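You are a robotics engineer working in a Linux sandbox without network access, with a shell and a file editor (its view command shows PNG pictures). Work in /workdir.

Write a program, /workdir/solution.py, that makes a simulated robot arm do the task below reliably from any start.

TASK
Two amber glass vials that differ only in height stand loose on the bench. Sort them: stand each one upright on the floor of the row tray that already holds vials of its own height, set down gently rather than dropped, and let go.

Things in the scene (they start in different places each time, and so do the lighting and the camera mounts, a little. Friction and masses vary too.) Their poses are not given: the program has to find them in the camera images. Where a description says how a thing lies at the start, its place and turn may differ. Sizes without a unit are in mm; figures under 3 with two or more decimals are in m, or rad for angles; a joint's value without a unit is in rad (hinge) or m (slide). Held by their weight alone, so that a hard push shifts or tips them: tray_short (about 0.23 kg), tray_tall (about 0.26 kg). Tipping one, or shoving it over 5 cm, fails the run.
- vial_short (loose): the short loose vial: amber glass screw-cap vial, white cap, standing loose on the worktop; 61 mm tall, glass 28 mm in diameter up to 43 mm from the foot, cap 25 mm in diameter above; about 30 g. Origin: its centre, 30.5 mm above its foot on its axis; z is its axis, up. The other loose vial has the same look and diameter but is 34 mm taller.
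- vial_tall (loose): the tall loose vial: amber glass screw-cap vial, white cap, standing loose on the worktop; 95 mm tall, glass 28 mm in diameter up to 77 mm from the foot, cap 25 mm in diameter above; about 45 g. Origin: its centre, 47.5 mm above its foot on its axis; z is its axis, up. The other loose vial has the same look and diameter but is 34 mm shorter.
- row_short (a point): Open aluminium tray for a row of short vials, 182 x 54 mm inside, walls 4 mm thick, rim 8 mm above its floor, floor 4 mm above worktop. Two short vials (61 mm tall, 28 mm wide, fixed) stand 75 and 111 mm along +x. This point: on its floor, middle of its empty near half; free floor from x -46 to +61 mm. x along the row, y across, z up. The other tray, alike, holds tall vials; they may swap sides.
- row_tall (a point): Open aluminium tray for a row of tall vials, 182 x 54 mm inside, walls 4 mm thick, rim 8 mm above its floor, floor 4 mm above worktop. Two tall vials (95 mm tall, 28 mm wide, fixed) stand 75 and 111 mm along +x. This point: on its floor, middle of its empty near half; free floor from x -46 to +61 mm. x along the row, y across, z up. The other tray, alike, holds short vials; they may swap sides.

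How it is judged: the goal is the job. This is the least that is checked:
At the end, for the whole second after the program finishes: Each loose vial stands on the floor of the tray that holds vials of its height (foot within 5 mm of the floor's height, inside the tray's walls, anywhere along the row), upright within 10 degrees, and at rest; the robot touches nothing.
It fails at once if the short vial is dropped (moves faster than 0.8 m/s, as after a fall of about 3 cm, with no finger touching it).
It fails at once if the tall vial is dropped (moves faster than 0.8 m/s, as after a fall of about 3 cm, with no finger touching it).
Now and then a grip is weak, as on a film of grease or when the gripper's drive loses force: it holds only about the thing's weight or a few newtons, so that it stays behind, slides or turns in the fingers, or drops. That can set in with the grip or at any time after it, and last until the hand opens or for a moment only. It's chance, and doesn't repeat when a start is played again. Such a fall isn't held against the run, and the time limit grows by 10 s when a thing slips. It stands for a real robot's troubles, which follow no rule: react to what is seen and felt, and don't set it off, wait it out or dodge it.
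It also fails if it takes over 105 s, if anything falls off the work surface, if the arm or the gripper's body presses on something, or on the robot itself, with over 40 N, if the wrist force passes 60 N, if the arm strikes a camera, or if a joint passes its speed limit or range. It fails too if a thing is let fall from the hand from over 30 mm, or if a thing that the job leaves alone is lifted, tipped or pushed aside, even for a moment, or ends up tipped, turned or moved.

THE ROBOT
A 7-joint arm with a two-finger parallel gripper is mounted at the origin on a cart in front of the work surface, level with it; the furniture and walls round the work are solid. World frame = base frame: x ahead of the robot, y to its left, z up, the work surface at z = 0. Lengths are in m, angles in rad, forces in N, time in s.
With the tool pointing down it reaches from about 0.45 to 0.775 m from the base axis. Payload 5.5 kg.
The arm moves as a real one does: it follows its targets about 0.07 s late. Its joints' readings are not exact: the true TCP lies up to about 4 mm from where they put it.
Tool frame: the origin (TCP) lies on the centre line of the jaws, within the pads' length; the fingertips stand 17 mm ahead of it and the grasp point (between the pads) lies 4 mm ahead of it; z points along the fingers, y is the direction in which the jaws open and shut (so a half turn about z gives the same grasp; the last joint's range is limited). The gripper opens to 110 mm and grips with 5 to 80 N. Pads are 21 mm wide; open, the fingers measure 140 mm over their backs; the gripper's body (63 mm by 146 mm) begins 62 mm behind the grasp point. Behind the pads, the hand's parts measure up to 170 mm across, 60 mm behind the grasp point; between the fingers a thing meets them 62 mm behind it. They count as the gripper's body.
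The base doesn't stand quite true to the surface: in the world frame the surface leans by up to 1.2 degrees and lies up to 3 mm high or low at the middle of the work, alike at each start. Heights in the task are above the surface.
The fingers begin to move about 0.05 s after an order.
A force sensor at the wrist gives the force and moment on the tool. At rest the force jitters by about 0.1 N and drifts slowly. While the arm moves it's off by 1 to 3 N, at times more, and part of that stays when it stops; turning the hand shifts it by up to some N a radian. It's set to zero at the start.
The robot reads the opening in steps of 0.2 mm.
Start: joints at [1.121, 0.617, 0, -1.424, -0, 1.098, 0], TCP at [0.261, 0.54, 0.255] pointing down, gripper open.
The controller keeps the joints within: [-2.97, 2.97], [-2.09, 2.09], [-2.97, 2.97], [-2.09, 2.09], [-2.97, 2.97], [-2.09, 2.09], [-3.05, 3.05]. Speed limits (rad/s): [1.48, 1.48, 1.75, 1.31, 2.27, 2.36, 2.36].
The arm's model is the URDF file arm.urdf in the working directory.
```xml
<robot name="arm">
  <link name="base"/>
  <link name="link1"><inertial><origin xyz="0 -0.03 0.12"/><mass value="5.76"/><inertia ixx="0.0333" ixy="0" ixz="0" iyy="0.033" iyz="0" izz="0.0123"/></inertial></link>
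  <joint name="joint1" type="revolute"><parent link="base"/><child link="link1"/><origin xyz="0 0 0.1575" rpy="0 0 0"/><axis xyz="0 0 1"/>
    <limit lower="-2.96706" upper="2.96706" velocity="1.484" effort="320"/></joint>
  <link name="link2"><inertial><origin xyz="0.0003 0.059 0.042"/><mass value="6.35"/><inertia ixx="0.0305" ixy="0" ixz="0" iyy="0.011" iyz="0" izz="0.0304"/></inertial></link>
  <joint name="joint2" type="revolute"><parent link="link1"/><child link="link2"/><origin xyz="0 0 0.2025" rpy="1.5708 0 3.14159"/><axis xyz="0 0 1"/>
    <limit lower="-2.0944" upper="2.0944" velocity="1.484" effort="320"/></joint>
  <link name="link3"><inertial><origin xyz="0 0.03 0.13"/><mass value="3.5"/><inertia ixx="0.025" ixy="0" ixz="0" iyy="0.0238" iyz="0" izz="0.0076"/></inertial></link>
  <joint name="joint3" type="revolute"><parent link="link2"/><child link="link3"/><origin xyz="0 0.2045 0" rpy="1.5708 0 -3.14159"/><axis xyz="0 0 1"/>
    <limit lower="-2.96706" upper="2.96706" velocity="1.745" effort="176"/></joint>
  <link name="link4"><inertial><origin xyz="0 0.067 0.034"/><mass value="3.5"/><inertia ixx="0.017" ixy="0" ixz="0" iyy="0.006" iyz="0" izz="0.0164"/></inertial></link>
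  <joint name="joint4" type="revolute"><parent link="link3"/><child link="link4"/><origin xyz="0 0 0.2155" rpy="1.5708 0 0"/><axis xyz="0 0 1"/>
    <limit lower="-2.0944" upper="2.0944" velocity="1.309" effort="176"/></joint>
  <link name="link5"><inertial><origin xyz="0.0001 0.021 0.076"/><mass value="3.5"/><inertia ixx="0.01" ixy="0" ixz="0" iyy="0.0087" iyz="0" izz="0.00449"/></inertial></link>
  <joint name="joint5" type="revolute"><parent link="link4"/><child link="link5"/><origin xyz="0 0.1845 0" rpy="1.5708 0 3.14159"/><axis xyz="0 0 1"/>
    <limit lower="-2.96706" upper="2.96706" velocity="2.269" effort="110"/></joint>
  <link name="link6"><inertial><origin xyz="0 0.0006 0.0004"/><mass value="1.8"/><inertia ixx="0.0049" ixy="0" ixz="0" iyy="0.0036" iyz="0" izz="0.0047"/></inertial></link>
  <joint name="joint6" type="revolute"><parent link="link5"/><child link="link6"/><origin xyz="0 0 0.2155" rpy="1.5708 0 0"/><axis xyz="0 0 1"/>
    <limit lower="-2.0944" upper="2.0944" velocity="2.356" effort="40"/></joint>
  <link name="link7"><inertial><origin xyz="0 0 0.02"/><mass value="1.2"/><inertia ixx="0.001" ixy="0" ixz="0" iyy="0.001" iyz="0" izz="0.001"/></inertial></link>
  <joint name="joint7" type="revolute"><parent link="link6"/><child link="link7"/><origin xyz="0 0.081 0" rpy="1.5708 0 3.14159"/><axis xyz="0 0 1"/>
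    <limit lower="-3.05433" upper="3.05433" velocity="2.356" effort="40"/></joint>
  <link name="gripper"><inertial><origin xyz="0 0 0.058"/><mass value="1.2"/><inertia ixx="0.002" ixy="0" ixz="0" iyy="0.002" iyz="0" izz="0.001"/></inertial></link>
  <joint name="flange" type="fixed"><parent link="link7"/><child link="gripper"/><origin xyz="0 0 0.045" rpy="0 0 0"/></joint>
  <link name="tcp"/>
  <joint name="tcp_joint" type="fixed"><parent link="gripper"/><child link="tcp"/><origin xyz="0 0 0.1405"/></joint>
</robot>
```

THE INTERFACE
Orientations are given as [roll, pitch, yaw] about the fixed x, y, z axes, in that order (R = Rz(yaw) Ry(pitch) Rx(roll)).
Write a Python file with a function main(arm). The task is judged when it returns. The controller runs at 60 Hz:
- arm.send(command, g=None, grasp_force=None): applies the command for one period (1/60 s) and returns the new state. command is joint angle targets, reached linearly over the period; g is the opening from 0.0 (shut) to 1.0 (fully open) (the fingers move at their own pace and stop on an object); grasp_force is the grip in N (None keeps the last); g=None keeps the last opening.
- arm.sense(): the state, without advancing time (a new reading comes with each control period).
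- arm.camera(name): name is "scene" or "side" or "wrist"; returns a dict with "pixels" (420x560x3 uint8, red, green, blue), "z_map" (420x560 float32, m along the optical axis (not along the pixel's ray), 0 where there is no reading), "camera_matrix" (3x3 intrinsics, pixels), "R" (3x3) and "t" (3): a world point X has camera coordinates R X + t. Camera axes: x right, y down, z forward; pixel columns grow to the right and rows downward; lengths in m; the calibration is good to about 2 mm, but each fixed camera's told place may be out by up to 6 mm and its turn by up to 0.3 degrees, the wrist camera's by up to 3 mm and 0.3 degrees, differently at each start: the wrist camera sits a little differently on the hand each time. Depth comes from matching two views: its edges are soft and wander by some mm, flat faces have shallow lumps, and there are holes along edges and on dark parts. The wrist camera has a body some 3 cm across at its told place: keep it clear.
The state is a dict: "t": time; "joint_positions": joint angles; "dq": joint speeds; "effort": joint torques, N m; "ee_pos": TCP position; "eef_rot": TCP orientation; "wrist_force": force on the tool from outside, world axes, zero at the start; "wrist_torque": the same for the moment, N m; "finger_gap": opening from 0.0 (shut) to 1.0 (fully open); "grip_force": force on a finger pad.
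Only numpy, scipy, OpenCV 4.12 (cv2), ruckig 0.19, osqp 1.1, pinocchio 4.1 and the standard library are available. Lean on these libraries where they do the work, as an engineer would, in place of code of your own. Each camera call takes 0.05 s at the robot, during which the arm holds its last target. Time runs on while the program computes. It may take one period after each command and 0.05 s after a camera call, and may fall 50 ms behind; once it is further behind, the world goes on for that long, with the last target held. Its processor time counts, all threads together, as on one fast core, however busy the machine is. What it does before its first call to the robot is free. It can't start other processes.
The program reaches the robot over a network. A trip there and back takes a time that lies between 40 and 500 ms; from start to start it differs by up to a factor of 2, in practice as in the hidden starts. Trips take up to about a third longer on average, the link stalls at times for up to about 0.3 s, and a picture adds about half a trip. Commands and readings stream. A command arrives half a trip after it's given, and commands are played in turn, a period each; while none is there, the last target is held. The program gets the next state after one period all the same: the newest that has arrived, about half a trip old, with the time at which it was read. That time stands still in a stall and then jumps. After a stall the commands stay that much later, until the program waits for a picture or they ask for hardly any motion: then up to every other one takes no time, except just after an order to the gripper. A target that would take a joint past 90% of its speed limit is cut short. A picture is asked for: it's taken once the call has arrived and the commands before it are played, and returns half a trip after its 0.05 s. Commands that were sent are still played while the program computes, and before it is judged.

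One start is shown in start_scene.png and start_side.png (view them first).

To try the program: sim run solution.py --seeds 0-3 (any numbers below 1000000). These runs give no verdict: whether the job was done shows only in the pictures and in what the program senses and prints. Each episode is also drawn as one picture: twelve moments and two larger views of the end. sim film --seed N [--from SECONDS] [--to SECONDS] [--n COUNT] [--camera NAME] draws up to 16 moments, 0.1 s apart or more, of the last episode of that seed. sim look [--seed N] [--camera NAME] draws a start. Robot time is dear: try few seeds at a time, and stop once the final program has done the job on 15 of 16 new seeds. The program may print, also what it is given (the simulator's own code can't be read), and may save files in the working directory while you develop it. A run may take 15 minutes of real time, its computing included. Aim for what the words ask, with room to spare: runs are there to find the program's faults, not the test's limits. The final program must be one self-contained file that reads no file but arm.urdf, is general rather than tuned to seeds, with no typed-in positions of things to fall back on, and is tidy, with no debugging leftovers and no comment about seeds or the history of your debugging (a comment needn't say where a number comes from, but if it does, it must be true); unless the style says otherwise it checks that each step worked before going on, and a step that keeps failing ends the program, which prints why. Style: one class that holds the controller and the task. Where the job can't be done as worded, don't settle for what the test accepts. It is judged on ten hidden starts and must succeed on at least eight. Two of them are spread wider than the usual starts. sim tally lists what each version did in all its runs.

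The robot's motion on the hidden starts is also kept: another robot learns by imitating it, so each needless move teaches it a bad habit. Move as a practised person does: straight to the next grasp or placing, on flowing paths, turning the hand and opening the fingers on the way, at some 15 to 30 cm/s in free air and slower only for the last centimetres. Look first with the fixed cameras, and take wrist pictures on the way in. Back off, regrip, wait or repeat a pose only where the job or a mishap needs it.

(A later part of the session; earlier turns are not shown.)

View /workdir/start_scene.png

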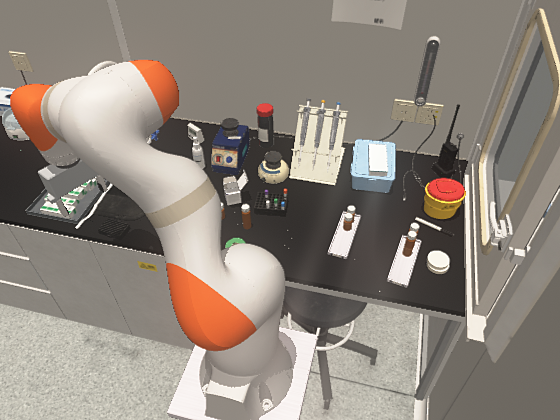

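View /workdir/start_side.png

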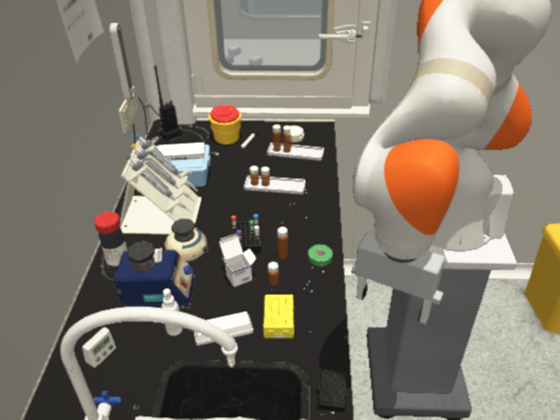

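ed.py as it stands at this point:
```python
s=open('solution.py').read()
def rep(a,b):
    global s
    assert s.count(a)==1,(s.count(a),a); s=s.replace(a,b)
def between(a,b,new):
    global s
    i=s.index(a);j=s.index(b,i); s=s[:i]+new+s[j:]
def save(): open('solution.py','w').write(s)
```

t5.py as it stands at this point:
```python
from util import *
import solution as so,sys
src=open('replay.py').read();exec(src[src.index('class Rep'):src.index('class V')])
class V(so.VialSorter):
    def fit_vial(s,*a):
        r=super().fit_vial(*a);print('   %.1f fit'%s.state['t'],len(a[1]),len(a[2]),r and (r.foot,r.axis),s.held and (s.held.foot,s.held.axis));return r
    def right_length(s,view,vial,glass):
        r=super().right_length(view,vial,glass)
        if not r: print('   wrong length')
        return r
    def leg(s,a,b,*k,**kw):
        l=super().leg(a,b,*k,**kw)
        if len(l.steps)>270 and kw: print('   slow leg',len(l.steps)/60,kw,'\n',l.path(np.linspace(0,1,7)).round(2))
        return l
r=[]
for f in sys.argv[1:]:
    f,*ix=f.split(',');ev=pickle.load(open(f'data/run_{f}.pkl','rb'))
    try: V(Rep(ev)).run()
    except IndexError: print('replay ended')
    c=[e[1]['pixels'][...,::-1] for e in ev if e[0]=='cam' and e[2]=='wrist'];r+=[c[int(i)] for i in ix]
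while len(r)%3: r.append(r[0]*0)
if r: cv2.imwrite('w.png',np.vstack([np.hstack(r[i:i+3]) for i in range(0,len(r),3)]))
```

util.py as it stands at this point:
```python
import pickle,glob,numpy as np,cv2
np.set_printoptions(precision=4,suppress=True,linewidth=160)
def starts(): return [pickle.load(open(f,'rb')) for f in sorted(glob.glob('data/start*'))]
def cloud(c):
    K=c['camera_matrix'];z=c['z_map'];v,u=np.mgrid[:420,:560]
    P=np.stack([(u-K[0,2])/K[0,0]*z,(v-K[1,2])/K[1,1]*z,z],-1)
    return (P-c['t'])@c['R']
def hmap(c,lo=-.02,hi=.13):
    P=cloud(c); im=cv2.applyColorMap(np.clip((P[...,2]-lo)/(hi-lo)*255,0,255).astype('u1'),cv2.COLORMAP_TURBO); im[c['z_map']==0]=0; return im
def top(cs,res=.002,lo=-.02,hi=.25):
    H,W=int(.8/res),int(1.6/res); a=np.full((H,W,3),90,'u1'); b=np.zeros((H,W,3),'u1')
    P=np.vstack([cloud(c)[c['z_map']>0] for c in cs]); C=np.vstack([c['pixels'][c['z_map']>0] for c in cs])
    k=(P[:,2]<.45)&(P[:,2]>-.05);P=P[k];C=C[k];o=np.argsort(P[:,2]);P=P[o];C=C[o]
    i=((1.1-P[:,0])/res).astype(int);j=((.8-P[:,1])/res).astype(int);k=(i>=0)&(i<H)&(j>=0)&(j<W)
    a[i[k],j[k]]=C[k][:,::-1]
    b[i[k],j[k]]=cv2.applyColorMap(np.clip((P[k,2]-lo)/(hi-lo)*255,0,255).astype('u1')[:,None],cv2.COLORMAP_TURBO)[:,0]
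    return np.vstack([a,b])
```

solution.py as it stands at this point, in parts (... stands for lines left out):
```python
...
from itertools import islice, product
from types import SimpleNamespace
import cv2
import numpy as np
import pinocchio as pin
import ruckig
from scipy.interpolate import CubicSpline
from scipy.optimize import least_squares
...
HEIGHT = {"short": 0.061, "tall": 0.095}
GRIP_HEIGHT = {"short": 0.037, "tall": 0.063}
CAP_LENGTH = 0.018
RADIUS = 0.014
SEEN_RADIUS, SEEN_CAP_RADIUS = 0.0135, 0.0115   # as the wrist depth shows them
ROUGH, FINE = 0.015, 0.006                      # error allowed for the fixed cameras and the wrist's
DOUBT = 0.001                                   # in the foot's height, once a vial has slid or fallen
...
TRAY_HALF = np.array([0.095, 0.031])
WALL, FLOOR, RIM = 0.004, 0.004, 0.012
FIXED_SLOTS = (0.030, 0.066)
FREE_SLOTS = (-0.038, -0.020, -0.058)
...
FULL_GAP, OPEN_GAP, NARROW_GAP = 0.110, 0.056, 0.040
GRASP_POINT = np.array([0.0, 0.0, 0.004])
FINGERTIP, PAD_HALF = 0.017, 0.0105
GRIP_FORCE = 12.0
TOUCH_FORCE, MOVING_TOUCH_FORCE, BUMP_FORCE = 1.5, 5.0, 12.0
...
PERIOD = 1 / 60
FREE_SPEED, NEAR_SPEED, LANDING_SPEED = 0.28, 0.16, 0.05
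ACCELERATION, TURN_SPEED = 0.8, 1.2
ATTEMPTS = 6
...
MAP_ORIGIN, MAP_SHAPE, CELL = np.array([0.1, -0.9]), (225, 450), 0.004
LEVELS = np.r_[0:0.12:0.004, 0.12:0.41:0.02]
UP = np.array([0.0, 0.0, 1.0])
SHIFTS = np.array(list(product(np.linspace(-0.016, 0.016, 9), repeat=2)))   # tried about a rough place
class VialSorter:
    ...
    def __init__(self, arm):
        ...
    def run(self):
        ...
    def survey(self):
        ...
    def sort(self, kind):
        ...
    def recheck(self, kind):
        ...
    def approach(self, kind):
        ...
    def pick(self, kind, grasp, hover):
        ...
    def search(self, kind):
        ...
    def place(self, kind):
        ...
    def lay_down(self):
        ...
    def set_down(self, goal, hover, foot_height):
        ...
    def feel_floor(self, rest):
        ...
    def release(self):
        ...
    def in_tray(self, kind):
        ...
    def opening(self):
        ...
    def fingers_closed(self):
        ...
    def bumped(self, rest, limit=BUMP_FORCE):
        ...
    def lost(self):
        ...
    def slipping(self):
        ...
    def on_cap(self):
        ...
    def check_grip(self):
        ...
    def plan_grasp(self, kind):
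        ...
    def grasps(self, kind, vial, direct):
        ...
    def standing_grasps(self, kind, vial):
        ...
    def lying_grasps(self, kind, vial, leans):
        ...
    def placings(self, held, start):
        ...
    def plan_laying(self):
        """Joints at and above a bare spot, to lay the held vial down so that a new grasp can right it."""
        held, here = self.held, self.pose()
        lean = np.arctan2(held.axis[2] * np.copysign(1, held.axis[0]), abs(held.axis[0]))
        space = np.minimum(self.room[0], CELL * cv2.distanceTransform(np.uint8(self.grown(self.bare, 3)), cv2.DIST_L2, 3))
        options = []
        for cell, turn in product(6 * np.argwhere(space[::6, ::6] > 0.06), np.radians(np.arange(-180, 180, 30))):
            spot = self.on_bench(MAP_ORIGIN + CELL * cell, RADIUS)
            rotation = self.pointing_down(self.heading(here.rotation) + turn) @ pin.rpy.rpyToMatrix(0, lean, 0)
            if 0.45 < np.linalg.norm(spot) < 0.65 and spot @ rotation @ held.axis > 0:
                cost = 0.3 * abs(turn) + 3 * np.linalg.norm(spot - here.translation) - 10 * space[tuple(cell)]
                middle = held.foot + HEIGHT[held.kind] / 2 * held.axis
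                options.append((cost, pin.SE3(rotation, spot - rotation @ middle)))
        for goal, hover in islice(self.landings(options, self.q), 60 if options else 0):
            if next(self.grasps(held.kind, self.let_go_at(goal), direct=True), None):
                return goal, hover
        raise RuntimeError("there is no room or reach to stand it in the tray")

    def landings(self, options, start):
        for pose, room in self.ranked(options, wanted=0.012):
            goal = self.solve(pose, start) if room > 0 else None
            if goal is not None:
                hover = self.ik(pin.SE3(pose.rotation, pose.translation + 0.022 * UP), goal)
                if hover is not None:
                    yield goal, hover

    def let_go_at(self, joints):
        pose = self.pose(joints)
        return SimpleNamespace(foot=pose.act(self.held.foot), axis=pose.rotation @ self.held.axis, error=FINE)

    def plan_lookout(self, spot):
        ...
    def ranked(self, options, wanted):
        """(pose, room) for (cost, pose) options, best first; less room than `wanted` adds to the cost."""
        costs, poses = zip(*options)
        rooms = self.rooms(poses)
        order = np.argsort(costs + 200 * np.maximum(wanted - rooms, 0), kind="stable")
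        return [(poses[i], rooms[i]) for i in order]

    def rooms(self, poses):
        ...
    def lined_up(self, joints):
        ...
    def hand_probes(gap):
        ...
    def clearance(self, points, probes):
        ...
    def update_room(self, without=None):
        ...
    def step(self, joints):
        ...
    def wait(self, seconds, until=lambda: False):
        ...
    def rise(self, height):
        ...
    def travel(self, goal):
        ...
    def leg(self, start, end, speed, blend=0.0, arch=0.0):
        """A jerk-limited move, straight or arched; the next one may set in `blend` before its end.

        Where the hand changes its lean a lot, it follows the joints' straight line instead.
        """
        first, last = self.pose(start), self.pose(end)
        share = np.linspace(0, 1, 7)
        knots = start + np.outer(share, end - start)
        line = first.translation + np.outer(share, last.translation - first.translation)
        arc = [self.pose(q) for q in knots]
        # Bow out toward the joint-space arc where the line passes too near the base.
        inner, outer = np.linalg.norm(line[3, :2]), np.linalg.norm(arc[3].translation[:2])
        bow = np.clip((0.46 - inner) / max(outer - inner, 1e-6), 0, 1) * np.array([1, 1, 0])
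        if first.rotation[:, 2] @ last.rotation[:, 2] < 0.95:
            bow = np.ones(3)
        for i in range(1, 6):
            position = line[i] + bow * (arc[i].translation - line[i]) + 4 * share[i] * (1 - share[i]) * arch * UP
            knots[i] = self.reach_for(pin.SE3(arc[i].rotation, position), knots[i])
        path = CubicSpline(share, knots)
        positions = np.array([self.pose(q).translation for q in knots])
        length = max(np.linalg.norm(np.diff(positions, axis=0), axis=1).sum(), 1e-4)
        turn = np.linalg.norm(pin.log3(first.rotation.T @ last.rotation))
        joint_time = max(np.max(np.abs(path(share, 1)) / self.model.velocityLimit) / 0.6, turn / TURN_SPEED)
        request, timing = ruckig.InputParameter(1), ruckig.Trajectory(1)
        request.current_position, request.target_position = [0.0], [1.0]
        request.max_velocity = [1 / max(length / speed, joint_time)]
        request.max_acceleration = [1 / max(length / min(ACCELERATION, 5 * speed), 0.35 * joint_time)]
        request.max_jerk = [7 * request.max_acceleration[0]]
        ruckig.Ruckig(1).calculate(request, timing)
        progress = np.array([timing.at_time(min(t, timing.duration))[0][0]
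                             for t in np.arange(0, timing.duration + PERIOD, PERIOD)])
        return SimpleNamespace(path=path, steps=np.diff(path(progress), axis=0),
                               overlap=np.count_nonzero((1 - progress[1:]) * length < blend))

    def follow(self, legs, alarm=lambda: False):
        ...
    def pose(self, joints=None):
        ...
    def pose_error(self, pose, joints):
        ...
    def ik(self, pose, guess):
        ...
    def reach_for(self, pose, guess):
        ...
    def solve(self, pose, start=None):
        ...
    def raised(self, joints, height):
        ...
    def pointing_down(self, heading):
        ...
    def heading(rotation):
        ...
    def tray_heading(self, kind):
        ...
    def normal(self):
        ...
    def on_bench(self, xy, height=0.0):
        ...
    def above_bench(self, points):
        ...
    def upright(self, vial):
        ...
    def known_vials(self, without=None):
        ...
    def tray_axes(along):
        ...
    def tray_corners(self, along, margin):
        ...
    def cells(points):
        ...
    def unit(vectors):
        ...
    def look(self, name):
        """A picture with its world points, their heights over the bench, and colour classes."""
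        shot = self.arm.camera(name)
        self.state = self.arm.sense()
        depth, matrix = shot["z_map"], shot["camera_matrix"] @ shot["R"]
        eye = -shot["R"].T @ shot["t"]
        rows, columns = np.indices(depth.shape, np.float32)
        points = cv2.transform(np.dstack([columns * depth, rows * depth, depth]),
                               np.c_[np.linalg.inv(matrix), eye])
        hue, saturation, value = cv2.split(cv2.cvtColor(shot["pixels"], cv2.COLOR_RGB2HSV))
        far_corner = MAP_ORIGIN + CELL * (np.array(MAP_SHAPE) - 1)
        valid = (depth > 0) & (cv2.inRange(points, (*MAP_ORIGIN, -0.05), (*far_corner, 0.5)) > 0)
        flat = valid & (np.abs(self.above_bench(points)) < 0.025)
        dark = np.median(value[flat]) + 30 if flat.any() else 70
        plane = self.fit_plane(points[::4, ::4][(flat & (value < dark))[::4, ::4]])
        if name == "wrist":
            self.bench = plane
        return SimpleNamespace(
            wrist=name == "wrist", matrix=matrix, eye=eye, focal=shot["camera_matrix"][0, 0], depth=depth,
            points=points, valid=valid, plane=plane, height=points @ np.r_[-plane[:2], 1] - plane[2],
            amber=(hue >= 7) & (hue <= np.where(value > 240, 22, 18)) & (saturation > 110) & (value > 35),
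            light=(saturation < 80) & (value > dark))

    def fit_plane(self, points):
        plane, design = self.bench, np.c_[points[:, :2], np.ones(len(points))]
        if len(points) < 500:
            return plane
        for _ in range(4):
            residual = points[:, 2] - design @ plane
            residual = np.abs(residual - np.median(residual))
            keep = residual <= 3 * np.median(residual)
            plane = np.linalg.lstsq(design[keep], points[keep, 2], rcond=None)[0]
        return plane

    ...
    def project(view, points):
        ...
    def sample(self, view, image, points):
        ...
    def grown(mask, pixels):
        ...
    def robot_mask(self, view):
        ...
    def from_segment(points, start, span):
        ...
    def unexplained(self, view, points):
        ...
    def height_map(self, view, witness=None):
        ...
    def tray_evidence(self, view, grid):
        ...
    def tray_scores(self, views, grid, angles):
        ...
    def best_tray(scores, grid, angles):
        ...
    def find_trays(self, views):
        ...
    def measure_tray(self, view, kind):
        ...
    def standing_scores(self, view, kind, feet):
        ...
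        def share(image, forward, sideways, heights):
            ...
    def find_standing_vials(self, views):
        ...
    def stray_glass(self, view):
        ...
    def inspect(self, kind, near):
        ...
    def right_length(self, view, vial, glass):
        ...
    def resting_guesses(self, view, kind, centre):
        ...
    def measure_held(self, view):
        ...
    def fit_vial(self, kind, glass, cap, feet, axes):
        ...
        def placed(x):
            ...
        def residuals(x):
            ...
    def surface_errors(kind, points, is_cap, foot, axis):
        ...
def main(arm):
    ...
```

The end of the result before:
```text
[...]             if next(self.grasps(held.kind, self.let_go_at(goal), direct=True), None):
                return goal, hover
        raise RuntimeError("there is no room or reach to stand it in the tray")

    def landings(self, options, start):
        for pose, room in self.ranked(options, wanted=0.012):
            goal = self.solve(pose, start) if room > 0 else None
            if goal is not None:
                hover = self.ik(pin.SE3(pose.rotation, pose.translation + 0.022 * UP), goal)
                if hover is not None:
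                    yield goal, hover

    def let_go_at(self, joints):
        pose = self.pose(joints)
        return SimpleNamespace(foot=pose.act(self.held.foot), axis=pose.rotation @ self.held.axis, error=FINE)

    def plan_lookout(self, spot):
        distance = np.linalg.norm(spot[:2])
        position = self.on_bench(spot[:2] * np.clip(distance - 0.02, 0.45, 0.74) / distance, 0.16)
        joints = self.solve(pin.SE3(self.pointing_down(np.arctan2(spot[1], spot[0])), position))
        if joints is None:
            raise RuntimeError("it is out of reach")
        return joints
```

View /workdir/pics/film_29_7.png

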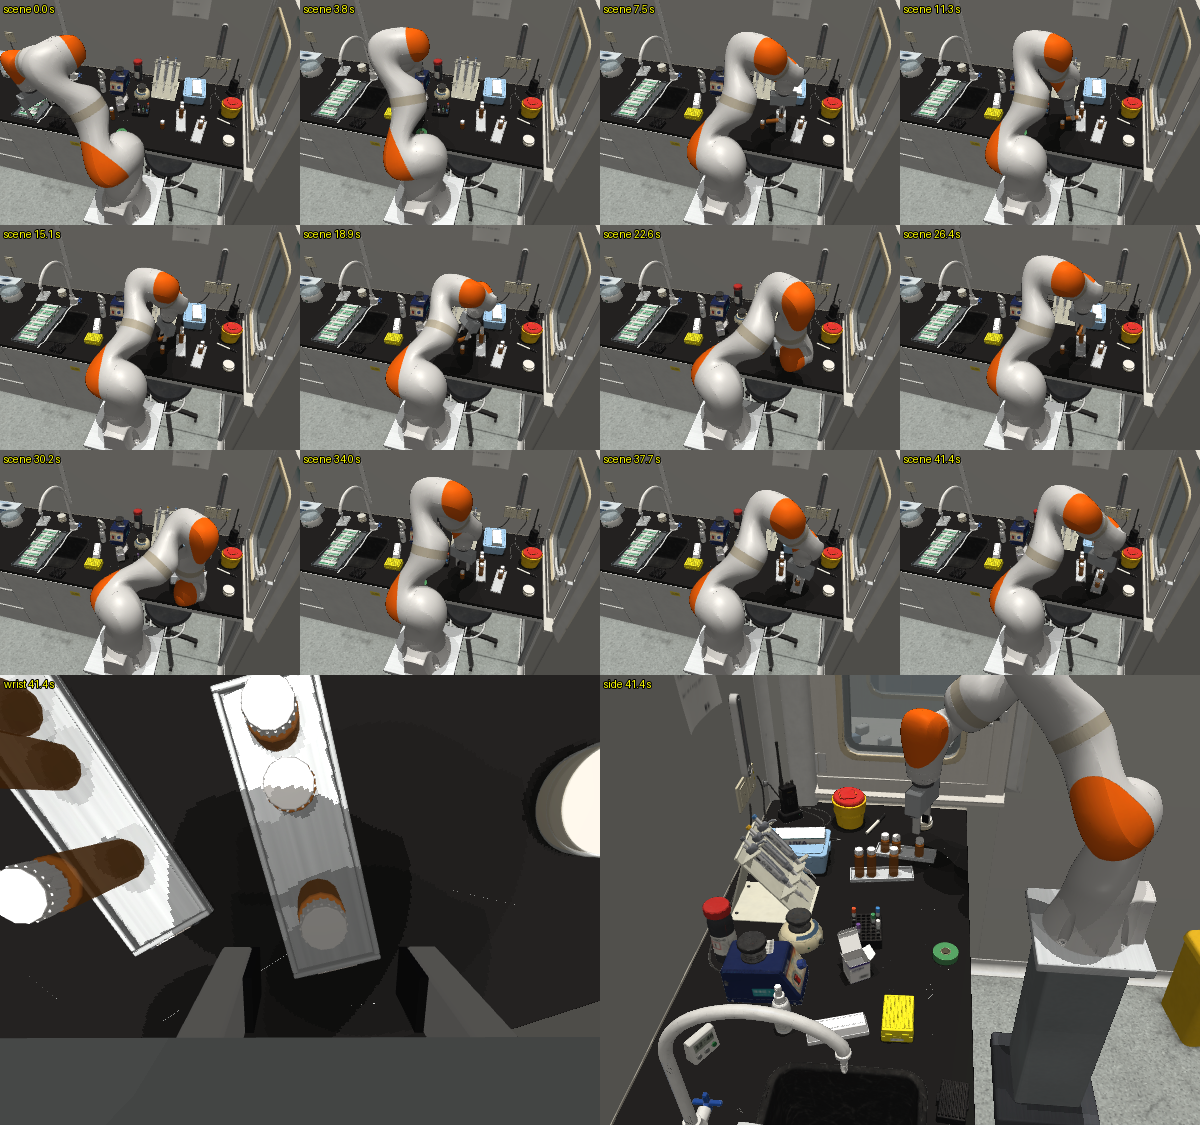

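```bash
cd /workdir; cat > e8.py <<'E'
from ed import *
rep("""        space = np.minimum(self.room[0], CELL * cv2.distanceTransform(np.uint8(self.grown(self.bare, 3)), cv2.DIST_L2, 3))
""","""        from_edge = CELL * cv2.distanceTransform(np.uint8(self.grown(self.bare, 3)), cv2.DIST_L2, 3)
        space = np.minimum(self.room[0], from_edge)
""")
rep("60 if options else 0)","60)")
rep('''        costs, poses = zip(*options)
        rooms = self.rooms(poses)''','''        options = list(options)
        if not options:
            return []
        costs, poses = zip(*options)
        rooms = self.rooms(poses)''')
rep('''    def landings(self, options, start):
''','''    def landings(self, options, start):
        """Joints at and just above those (cost, pose) options that have room and are in reach."""
''')
save()
E
python3 e8.py; sim run solution.py --seeds 100-107
cat > ends.py <<'E'
import cv2,numpy as np,glob,sys,os
r=[]
for s in range(int(sys.argv[1]),int(sys.argv[2])+1):
    im=cv2.imread(max(glob.glob(f'pics/film_*_{s}.png'),key=os.path.getmtime))[675:];cv2.putText(im,str(s),(10,430),0,1.2,(0,255,0),2);r.append(im)
cv2.imwrite('ends.png',cv2.resize(np.vstack([np.hstack(r[i:i+2]) for i in range(0,len(r),2)]),None,fx=.85,fy=.85,interpolation=3))
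E
python3 ends.py 100 107
```

View /workdir/ends.png

```text
seed 100: ran (20.67 s, 0.8 s of it while the program computed)
  peaks (forces smoothed over 0.04 s; joint_speed as a share of its limit): {'wrist_N': 10.97, 'joint_speed': 0.5}
  printed:
    The tall vial stands in its tray at 10.0 s.
    The short vial stands in its tray at 18.3 s.
    Done: both vials stand in their trays.
seed 101: ran (22.27 s, 0.81 s of it while the program computed)
  peaks (forces smoothed over 0.04 s; joint_speed as a share of its limit): {'wrist_N': 7.11, 'joint_speed': 0.42}
  printed:
    The short vial stands in its tray at 11.9 s.
    The tall vial slid 4 mm and turned 1 degrees.
    The tall vial stands in its tray at 20.0 s.
    Done: both vials stand in their trays.
seed 102: ran (20.37 s, 0.88 s of it while the program computed)
  peaks (forces smoothed over 0.04 s; joint_speed as a share of its limit): {'wrist_N': 10.32, 'joint_speed': 0.4}
  printed:
    The short vial stands in its tray at 9.9 s.
    The tall vial stands in its tray at 18.0 s.
    Done: both vials stand in their trays.
seed 103: ran (21.44 s, 0.79 s of it while the program computed)
  peaks (forces smoothed over 0.04 s; joint_speed as a share of its limit): {'wrist_N': 7.35, 'joint_speed': 0.47}
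  printed:
    The tall vial stands in its tray at 10.4 s.
    The short vial stands in its tray at 19.1 s.
    Done: both vials stand in their trays.
seed 104: ran (19.6 s, 0.76 s of it while the program computed)
  peaks (forces smoothed over 0.04 s; joint_speed as a share of its limit): {'wrist_N': 10.25, 'joint_speed': 0.6}
  printed:
    The tall vial stands in its tray at 9.6 s.
    The short vial slid 4 mm and turned 1 degrees.
    The short vial stands in its tray at 17.3 s.
    Done: both vials stand in their trays.
seed 105: ran (19.97 s, 0.79 s of it while the program computed)
  peaks (forces smoothed over 0.04 s; joint_speed as a share of its limit): {'wrist_N': 10.5, 'joint_speed': 0.42}
  printed:
    The short vial stands in its tray at 9.0 s.
    The tall vial stands in its tray at 17.6 s.
    Done: both vials stand in their trays.
seed 106: ran (76.59 s, 1.02 s of it while the program computed)
  peaks (forces smoothed over 0.04 s; joint_speed as a share of its limit): {'wrist_N': 7.04, 'joint_speed': 0.42}
  printed:
    The short vial, at 11.4 s: it does not stand in the tray after the release.
    The short vial, at 24.7 s: no camera shows it.
    The short vial, at 37.5 s: no camera shows it.
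    The short vial, at 50.0 s: no camera shows it.
    The short vial, at 62.5 s: no camera shows it.
    The short vial, at 75.2 s: no camera shows it.
    Stopped: the short vial is not sorted after 6 attempts
seed 107: ran (22.46 s, 0.81 s of it while the program computed)
  peaks (forces smoothed over 0.04 s; joint_speed as a share of its limit): {'wrist_N': 3.45, 'joint_speed': 0.41}
  printed:
    The tall vial stands in its tray at 10.3 s.
    The short vial stands in its tray at 20.1 s.
    Done: both vials stand in their trays.
seed 100 drawn, picture: /workdir/pics/film_37_100.png
seed 101 drawn, picture: /workdir/pics/film_37_101.png
seed 102 drawn, picture: /workdir/pics/film_37_102.png
seed 103 drawn, picture: /workdir/pics/film_37_103.png
seed 104 drawn, picture: /workdir/pics/film_37_104.png
seed 105 drawn, picture: /workdir/pics/film_37_105.png
seed 106 drawn, picture: /workdir/pics/film_37_106.png
seed 107 drawn, picture: /workdir/pics/film_37_107.png
8 run
```

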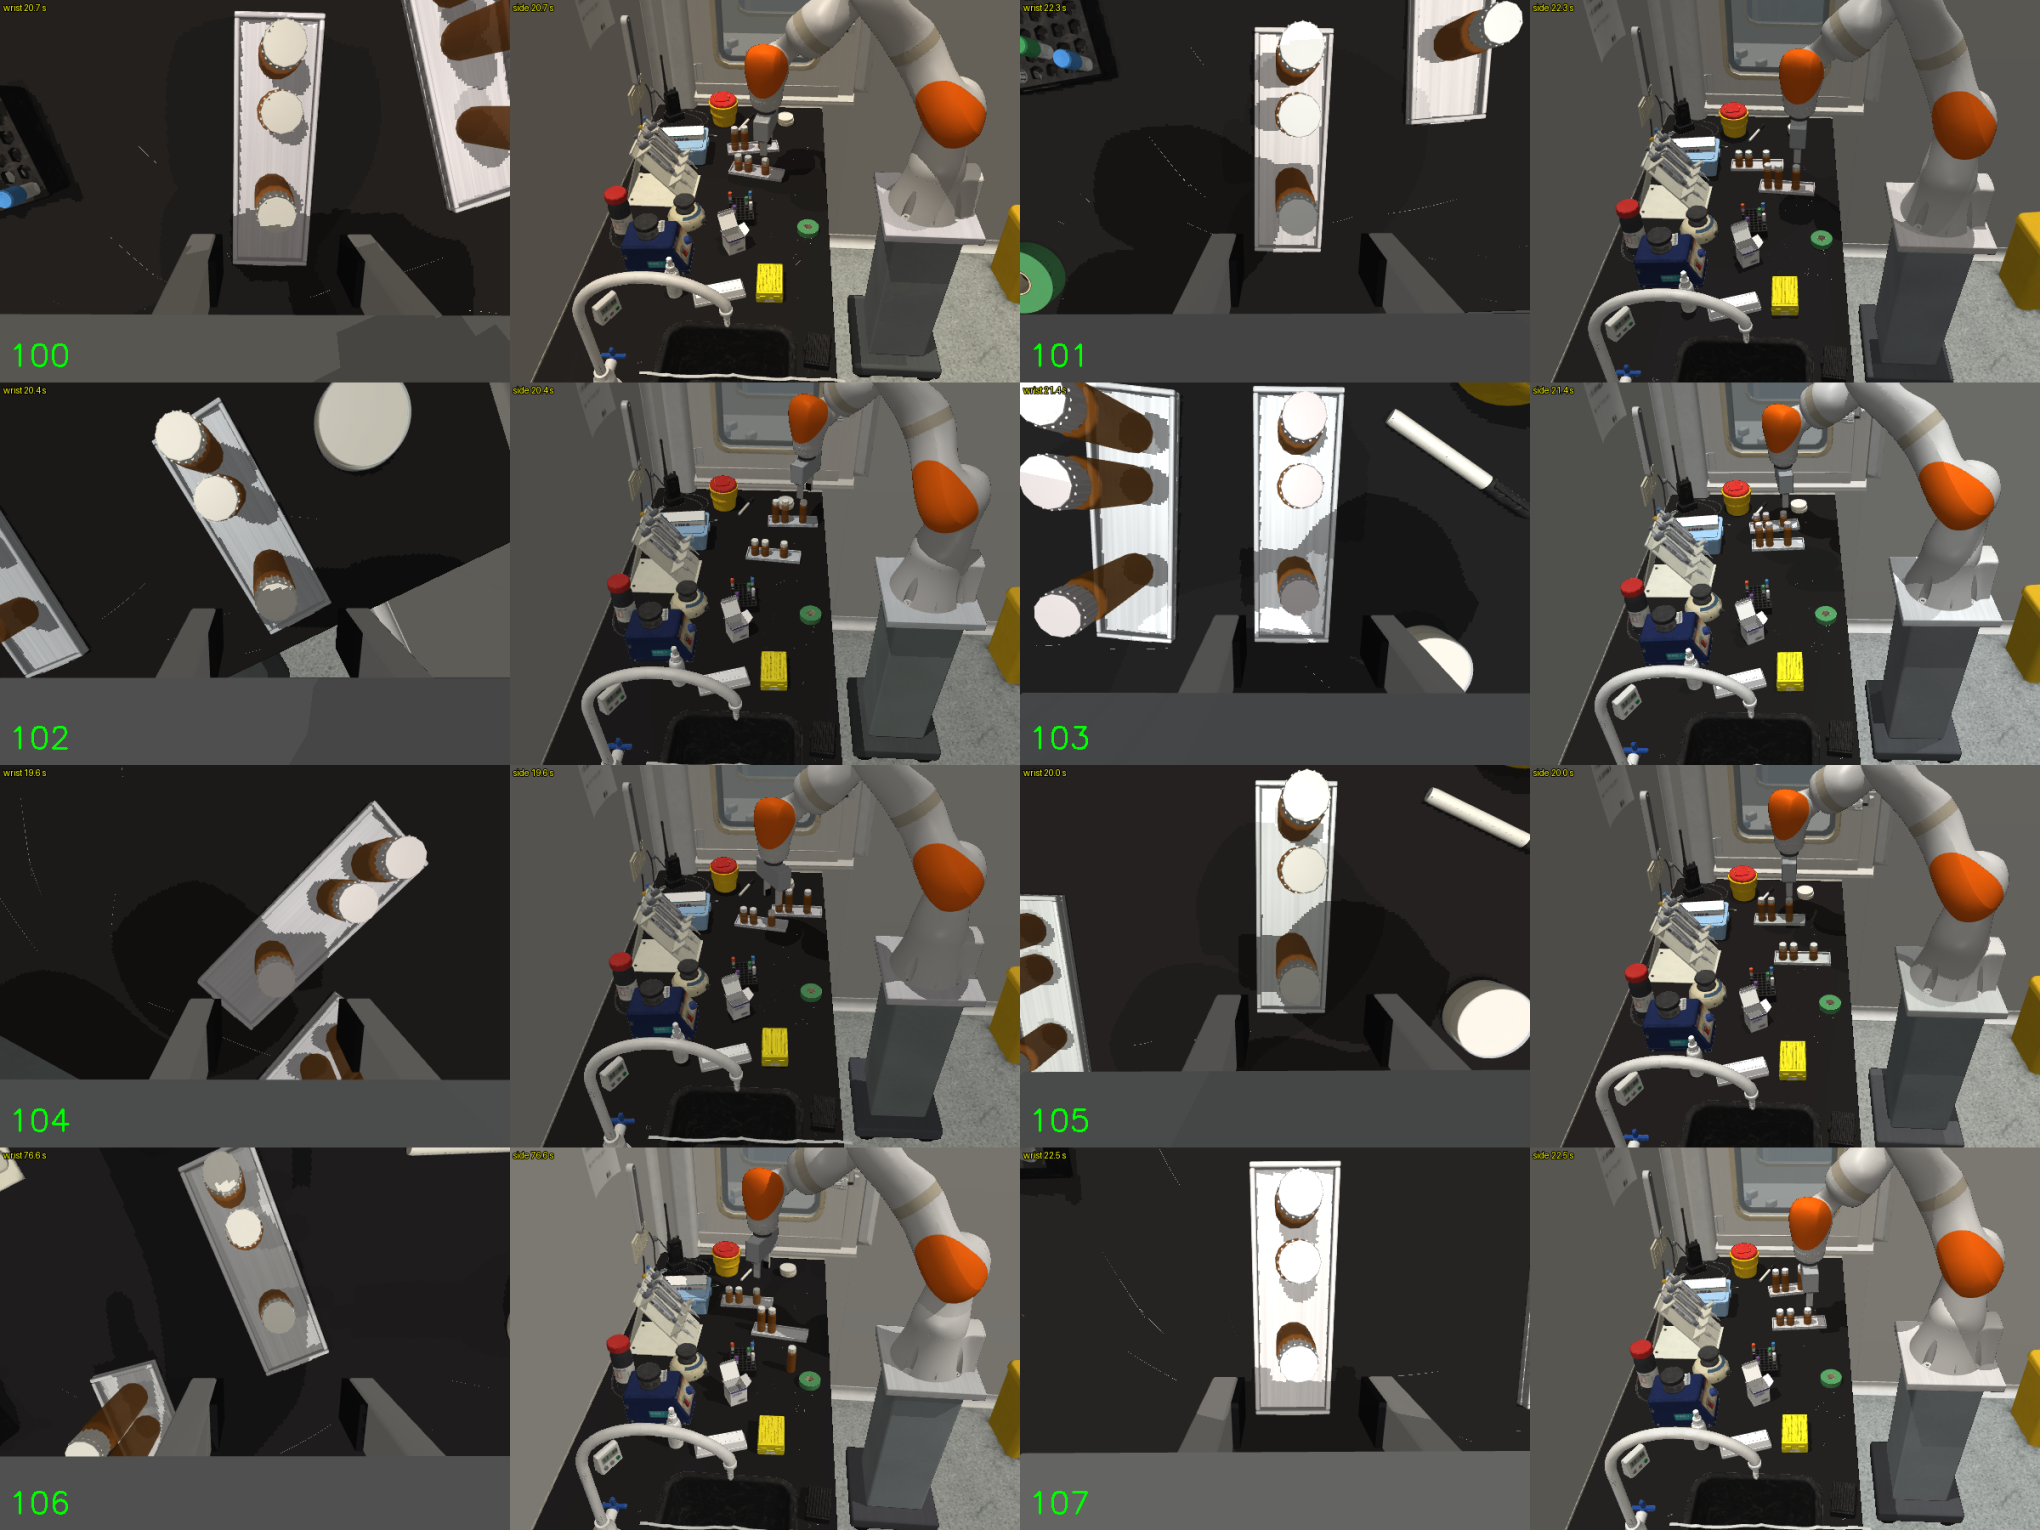

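```bash
cd /workdir; (cat solution.py hook.py; echo "ATTEMPTS=1") > dev.py; sim run dev.py --seeds 106 | tee o.txt; f=$(grep -o "run_[0-9]*" o.txt | cut -c5-); python3 t5.py $f,1,2,3
```

View /workdir/w.png

```text
seed 106: ran (12.81 s, 0.6 s of it while the program computed)
  peaks (forces smoothed over 0.04 s; joint_speed as a share of its limit): {'wrist_N': 5.0, 'joint_speed': 0.41}
  printed:
    The short vial is felt but not seen clearly; taking it to be held as grasped.
      touch 0.0 mm, cmd -0.1 mm, 1.1 s
    The short vial, at 11.4 s: it does not stand in the tray after the release.
    Stopped: the short vial is not sorted after 1 attempts
    data/run_604827840.pkl
seed 106 drawn, picture: /workdir/pics/film_38_106.png
1 run
   3.0 fit 532 2027 (array([0.3807, 0.3311, 0.0099]), array([ 0.0207, -0.0054,  0.9998])) None
   8.5 fit 37 4402 None (array([0.   , 0.   , 0.041]), array([-0., -0., -1.]))
The short vial is felt but not seen clearly; taking it to be held as grasped.
The short vial, at 11.4 s: it does not stand in the tray after the release.
replay ended
```

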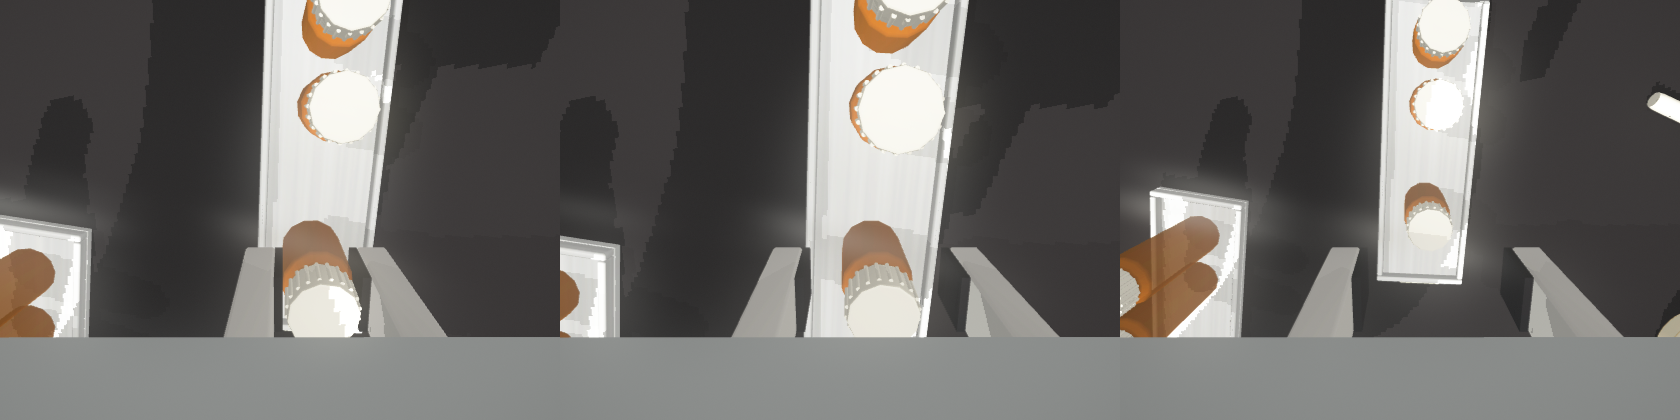

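```bash
cd /workdir; python3 -c "
from util import *
ev=pickle.load(open('data/run_604827840.pkl','rb'));c=[e[1]['pixels'] for e in ev if e[0]=='cam']
print(cv2.cvtColor(c[4],cv2.COLOR_RGB2HSV)[212:300:4,312].T);print(c[4][212:300:4,312].T);print(cv2.cvtColor(c[2],cv2.COLOR_RGB2HSV)[170:270:4,305].T)"
cat > e9.py <<'E'
from ed import *
rep('''        return SimpleNamespace(
            wrist=''','''        # Overexposure turns amber yellowish; haze on the lens pales it but keeps its hue.
        vivid = (saturation > 110) & (hue <= np.where(value > 240, 22, 18)) & (value > 35)
        pale = (saturation > 45) & (hue <= 16) & (value > 75)
        amber = (hue >= 7) & (vivid | pale)
        return SimpleNamespace(
            wrist=''')
between("            amber=(hue >= 7)","    def fit_plane",'''            amber=amber, light=(saturation < 80) & (value > dark) & ~amber)

''')
save()
E
cp solution.py old.py; python3 e9.py
cat > t7.py <<'E'
from util import *
import sys,importlib,collections
so=importlib.import_module(sys.argv[1]);import old
rng=np.random.default_rng(1)
class A:
    def __init__(s,d): s.d=d
    def sense(s): return s.d['s']
    def camera(s,n): return s.d[n]
def spoil(c,mode,at):
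    im=c['pixels'].astype('f4');v,u=np.mgrid[:420,:560]
    if mode=='haze':
        a=(.45*np.exp(-((u-at[0]-rng.normal()*25)**2+(v-at[1]-rng.normal()*25)**2)/2/45**2))[...,None];im=im*(1-a)+a*(cv2.GaussianBlur(im,(0,0),14)*.8+45)
    if mode=='dark': im*=.65
    if mode=='bright': im*=1.35
    if mode=='warm': im*=[1.06,1,.93]
    if mode=='cool': im*=[.94,1,1.07]
    return dict(c,pixels=np.clip(im,0,255).astype('u1'))
modes=('none','haze','dark','bright','warm','cool');R=collections.Counter();D=starts()
for f in sorted(glob.glob('data/run_*')):
    ev=pickle.load(open(f,'rb'));C=[(e[1],e[2],ev[i+1][1]) for i,e in enumerate(ev) if e[0]=='cam']
    d={'s':ev[0][1],'side':C[0][0],'scene':C[1][0]}
    if '604827' in f or '358222' in f: D.append(d)
    a=A(d);v=so.VialSorter(a);v.survey()
    for i,(c,n,s) in enumerate(C):
        if n!='wrist' or s['finger_gap']<.3 or abs(s['eef_rot'][1])>.1: continue
        v.q=s['joint_positions'];ref=None
        for k in so.HEIGHT:
            a.d={'s':s,'wrist':c};v.vials={}
            if v.inspect(k,s['ee_pos']) and np.linalg.norm((v.vials[k].foot-s['ee_pos'])[:2])<.025:
                if ref: print('both kinds',f,i)
                ref=k,v.vials[k].foot
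        if not ref: continue
        for m in modes:
            a.d={'s':s,'wrist':spoil(c,m,(310,230))};v.vials={}
            ok=v.inspect(ref[0],s['ee_pos']) and np.linalg.norm(v.vials[ref[0]].foot-ref[1])<.002;R['wrist',m,bool(ok)]+=1
        if '604827' in f: print('106',i,ref)
for j,d in enumerate(D):
    r=old.VialSorter(A(d));r.survey()
    for m in modes+('haze','haze'):
        v=so.VialSorter(A({'s':d['s'],'side':spoil(d['side'],m,(280,220)),'scene':spoil(d['scene'],m,(340,235))}))
        try:
            v.survey();ok=all(np.linalg.norm(v.trays[k].centre-r.trays[k].centre)<.012 and v.trays[k].along@r.trays[k].along>.99 for k in so.HEIGHT) and all(np.linalg.norm(v.vials[k].foot-r.vials[k].foot)<.015 for k in v.vials) and len(v.vials)
        except RuntimeError as e: ok=str(e)
        R['fixed',m,str(ok)]+=1
for k in sorted(R,key=str): print(k,R[k])
E
OMP_NUM_THREADS=1 OPENBLAS_NUM_THREADS=1 python3 t7.py solution
```

```text
[[ 30  30  18  13  13  13  14  13  13  13  13  13  13  13  22  21  24  24  24  25  23  25]
 [  4   3  27 105  98  93  88  83  82  83  94 113 119 114  21  20  23  23  20  13  13  13]
 [227 226 210 146 143 145 147 148 150 150 158 170 170 161 178 178 179 180 180 235 234 234]]
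[[227 226 210 146 143 145 147 148 150 150 158 170 170 161 178 178 179 180 180 235 234 234]
 [227 226 201 112 112 115 119 121 123 123 125 128 126 120 174 174 176 177 177 233 231 232]
 [223 223 188  86  88  92  96 100 102 101 100  95  91  89 163 164 163 164 166 223 222 222]]
[[  0  23  12  18  15  13  14  14  14  14  13  23  20  25  25  25  25  23  24  24  26  26  23  20  18]
 [ 23  30  36  35  28 159 150 148 145 163 154  20  25  13  12  13  13  19  18  18  17  16  14  22  19]
 [ 33  34  35  36  37  72  73  74  74  94  96 115 124 240 239 238 237 227 225 225 226 227 230  70  66]]
106 2 ('short', array([0.3808, 0.3314, 0.0101]))
106 4 ('short', array([ 0.5778, -0.2497,  0.0031]))
106 5 ('short', array([ 0.5775, -0.2497,  0.0034]))
('fixed', 'bright', '2') 12
('fixed', 'cool', '2') 12
('fixed', 'dark', '2') 12
('fixed', 'haze', '2') 35
('fixed', 'haze', 'False') 1
('fixed', 'none', '2') 12
('fixed', 'warm', '2') 12
('wrist', 'bright', True) 51
('wrist', 'cool', True) 51
('wrist', 'dark', False) 2
('wrist', 'dark', True) 49
('wrist', 'haze', True) 51
('wrist', 'none', True) 51
('wrist', 'warm', False) 3
('wrist', 'warm', True) 48
```

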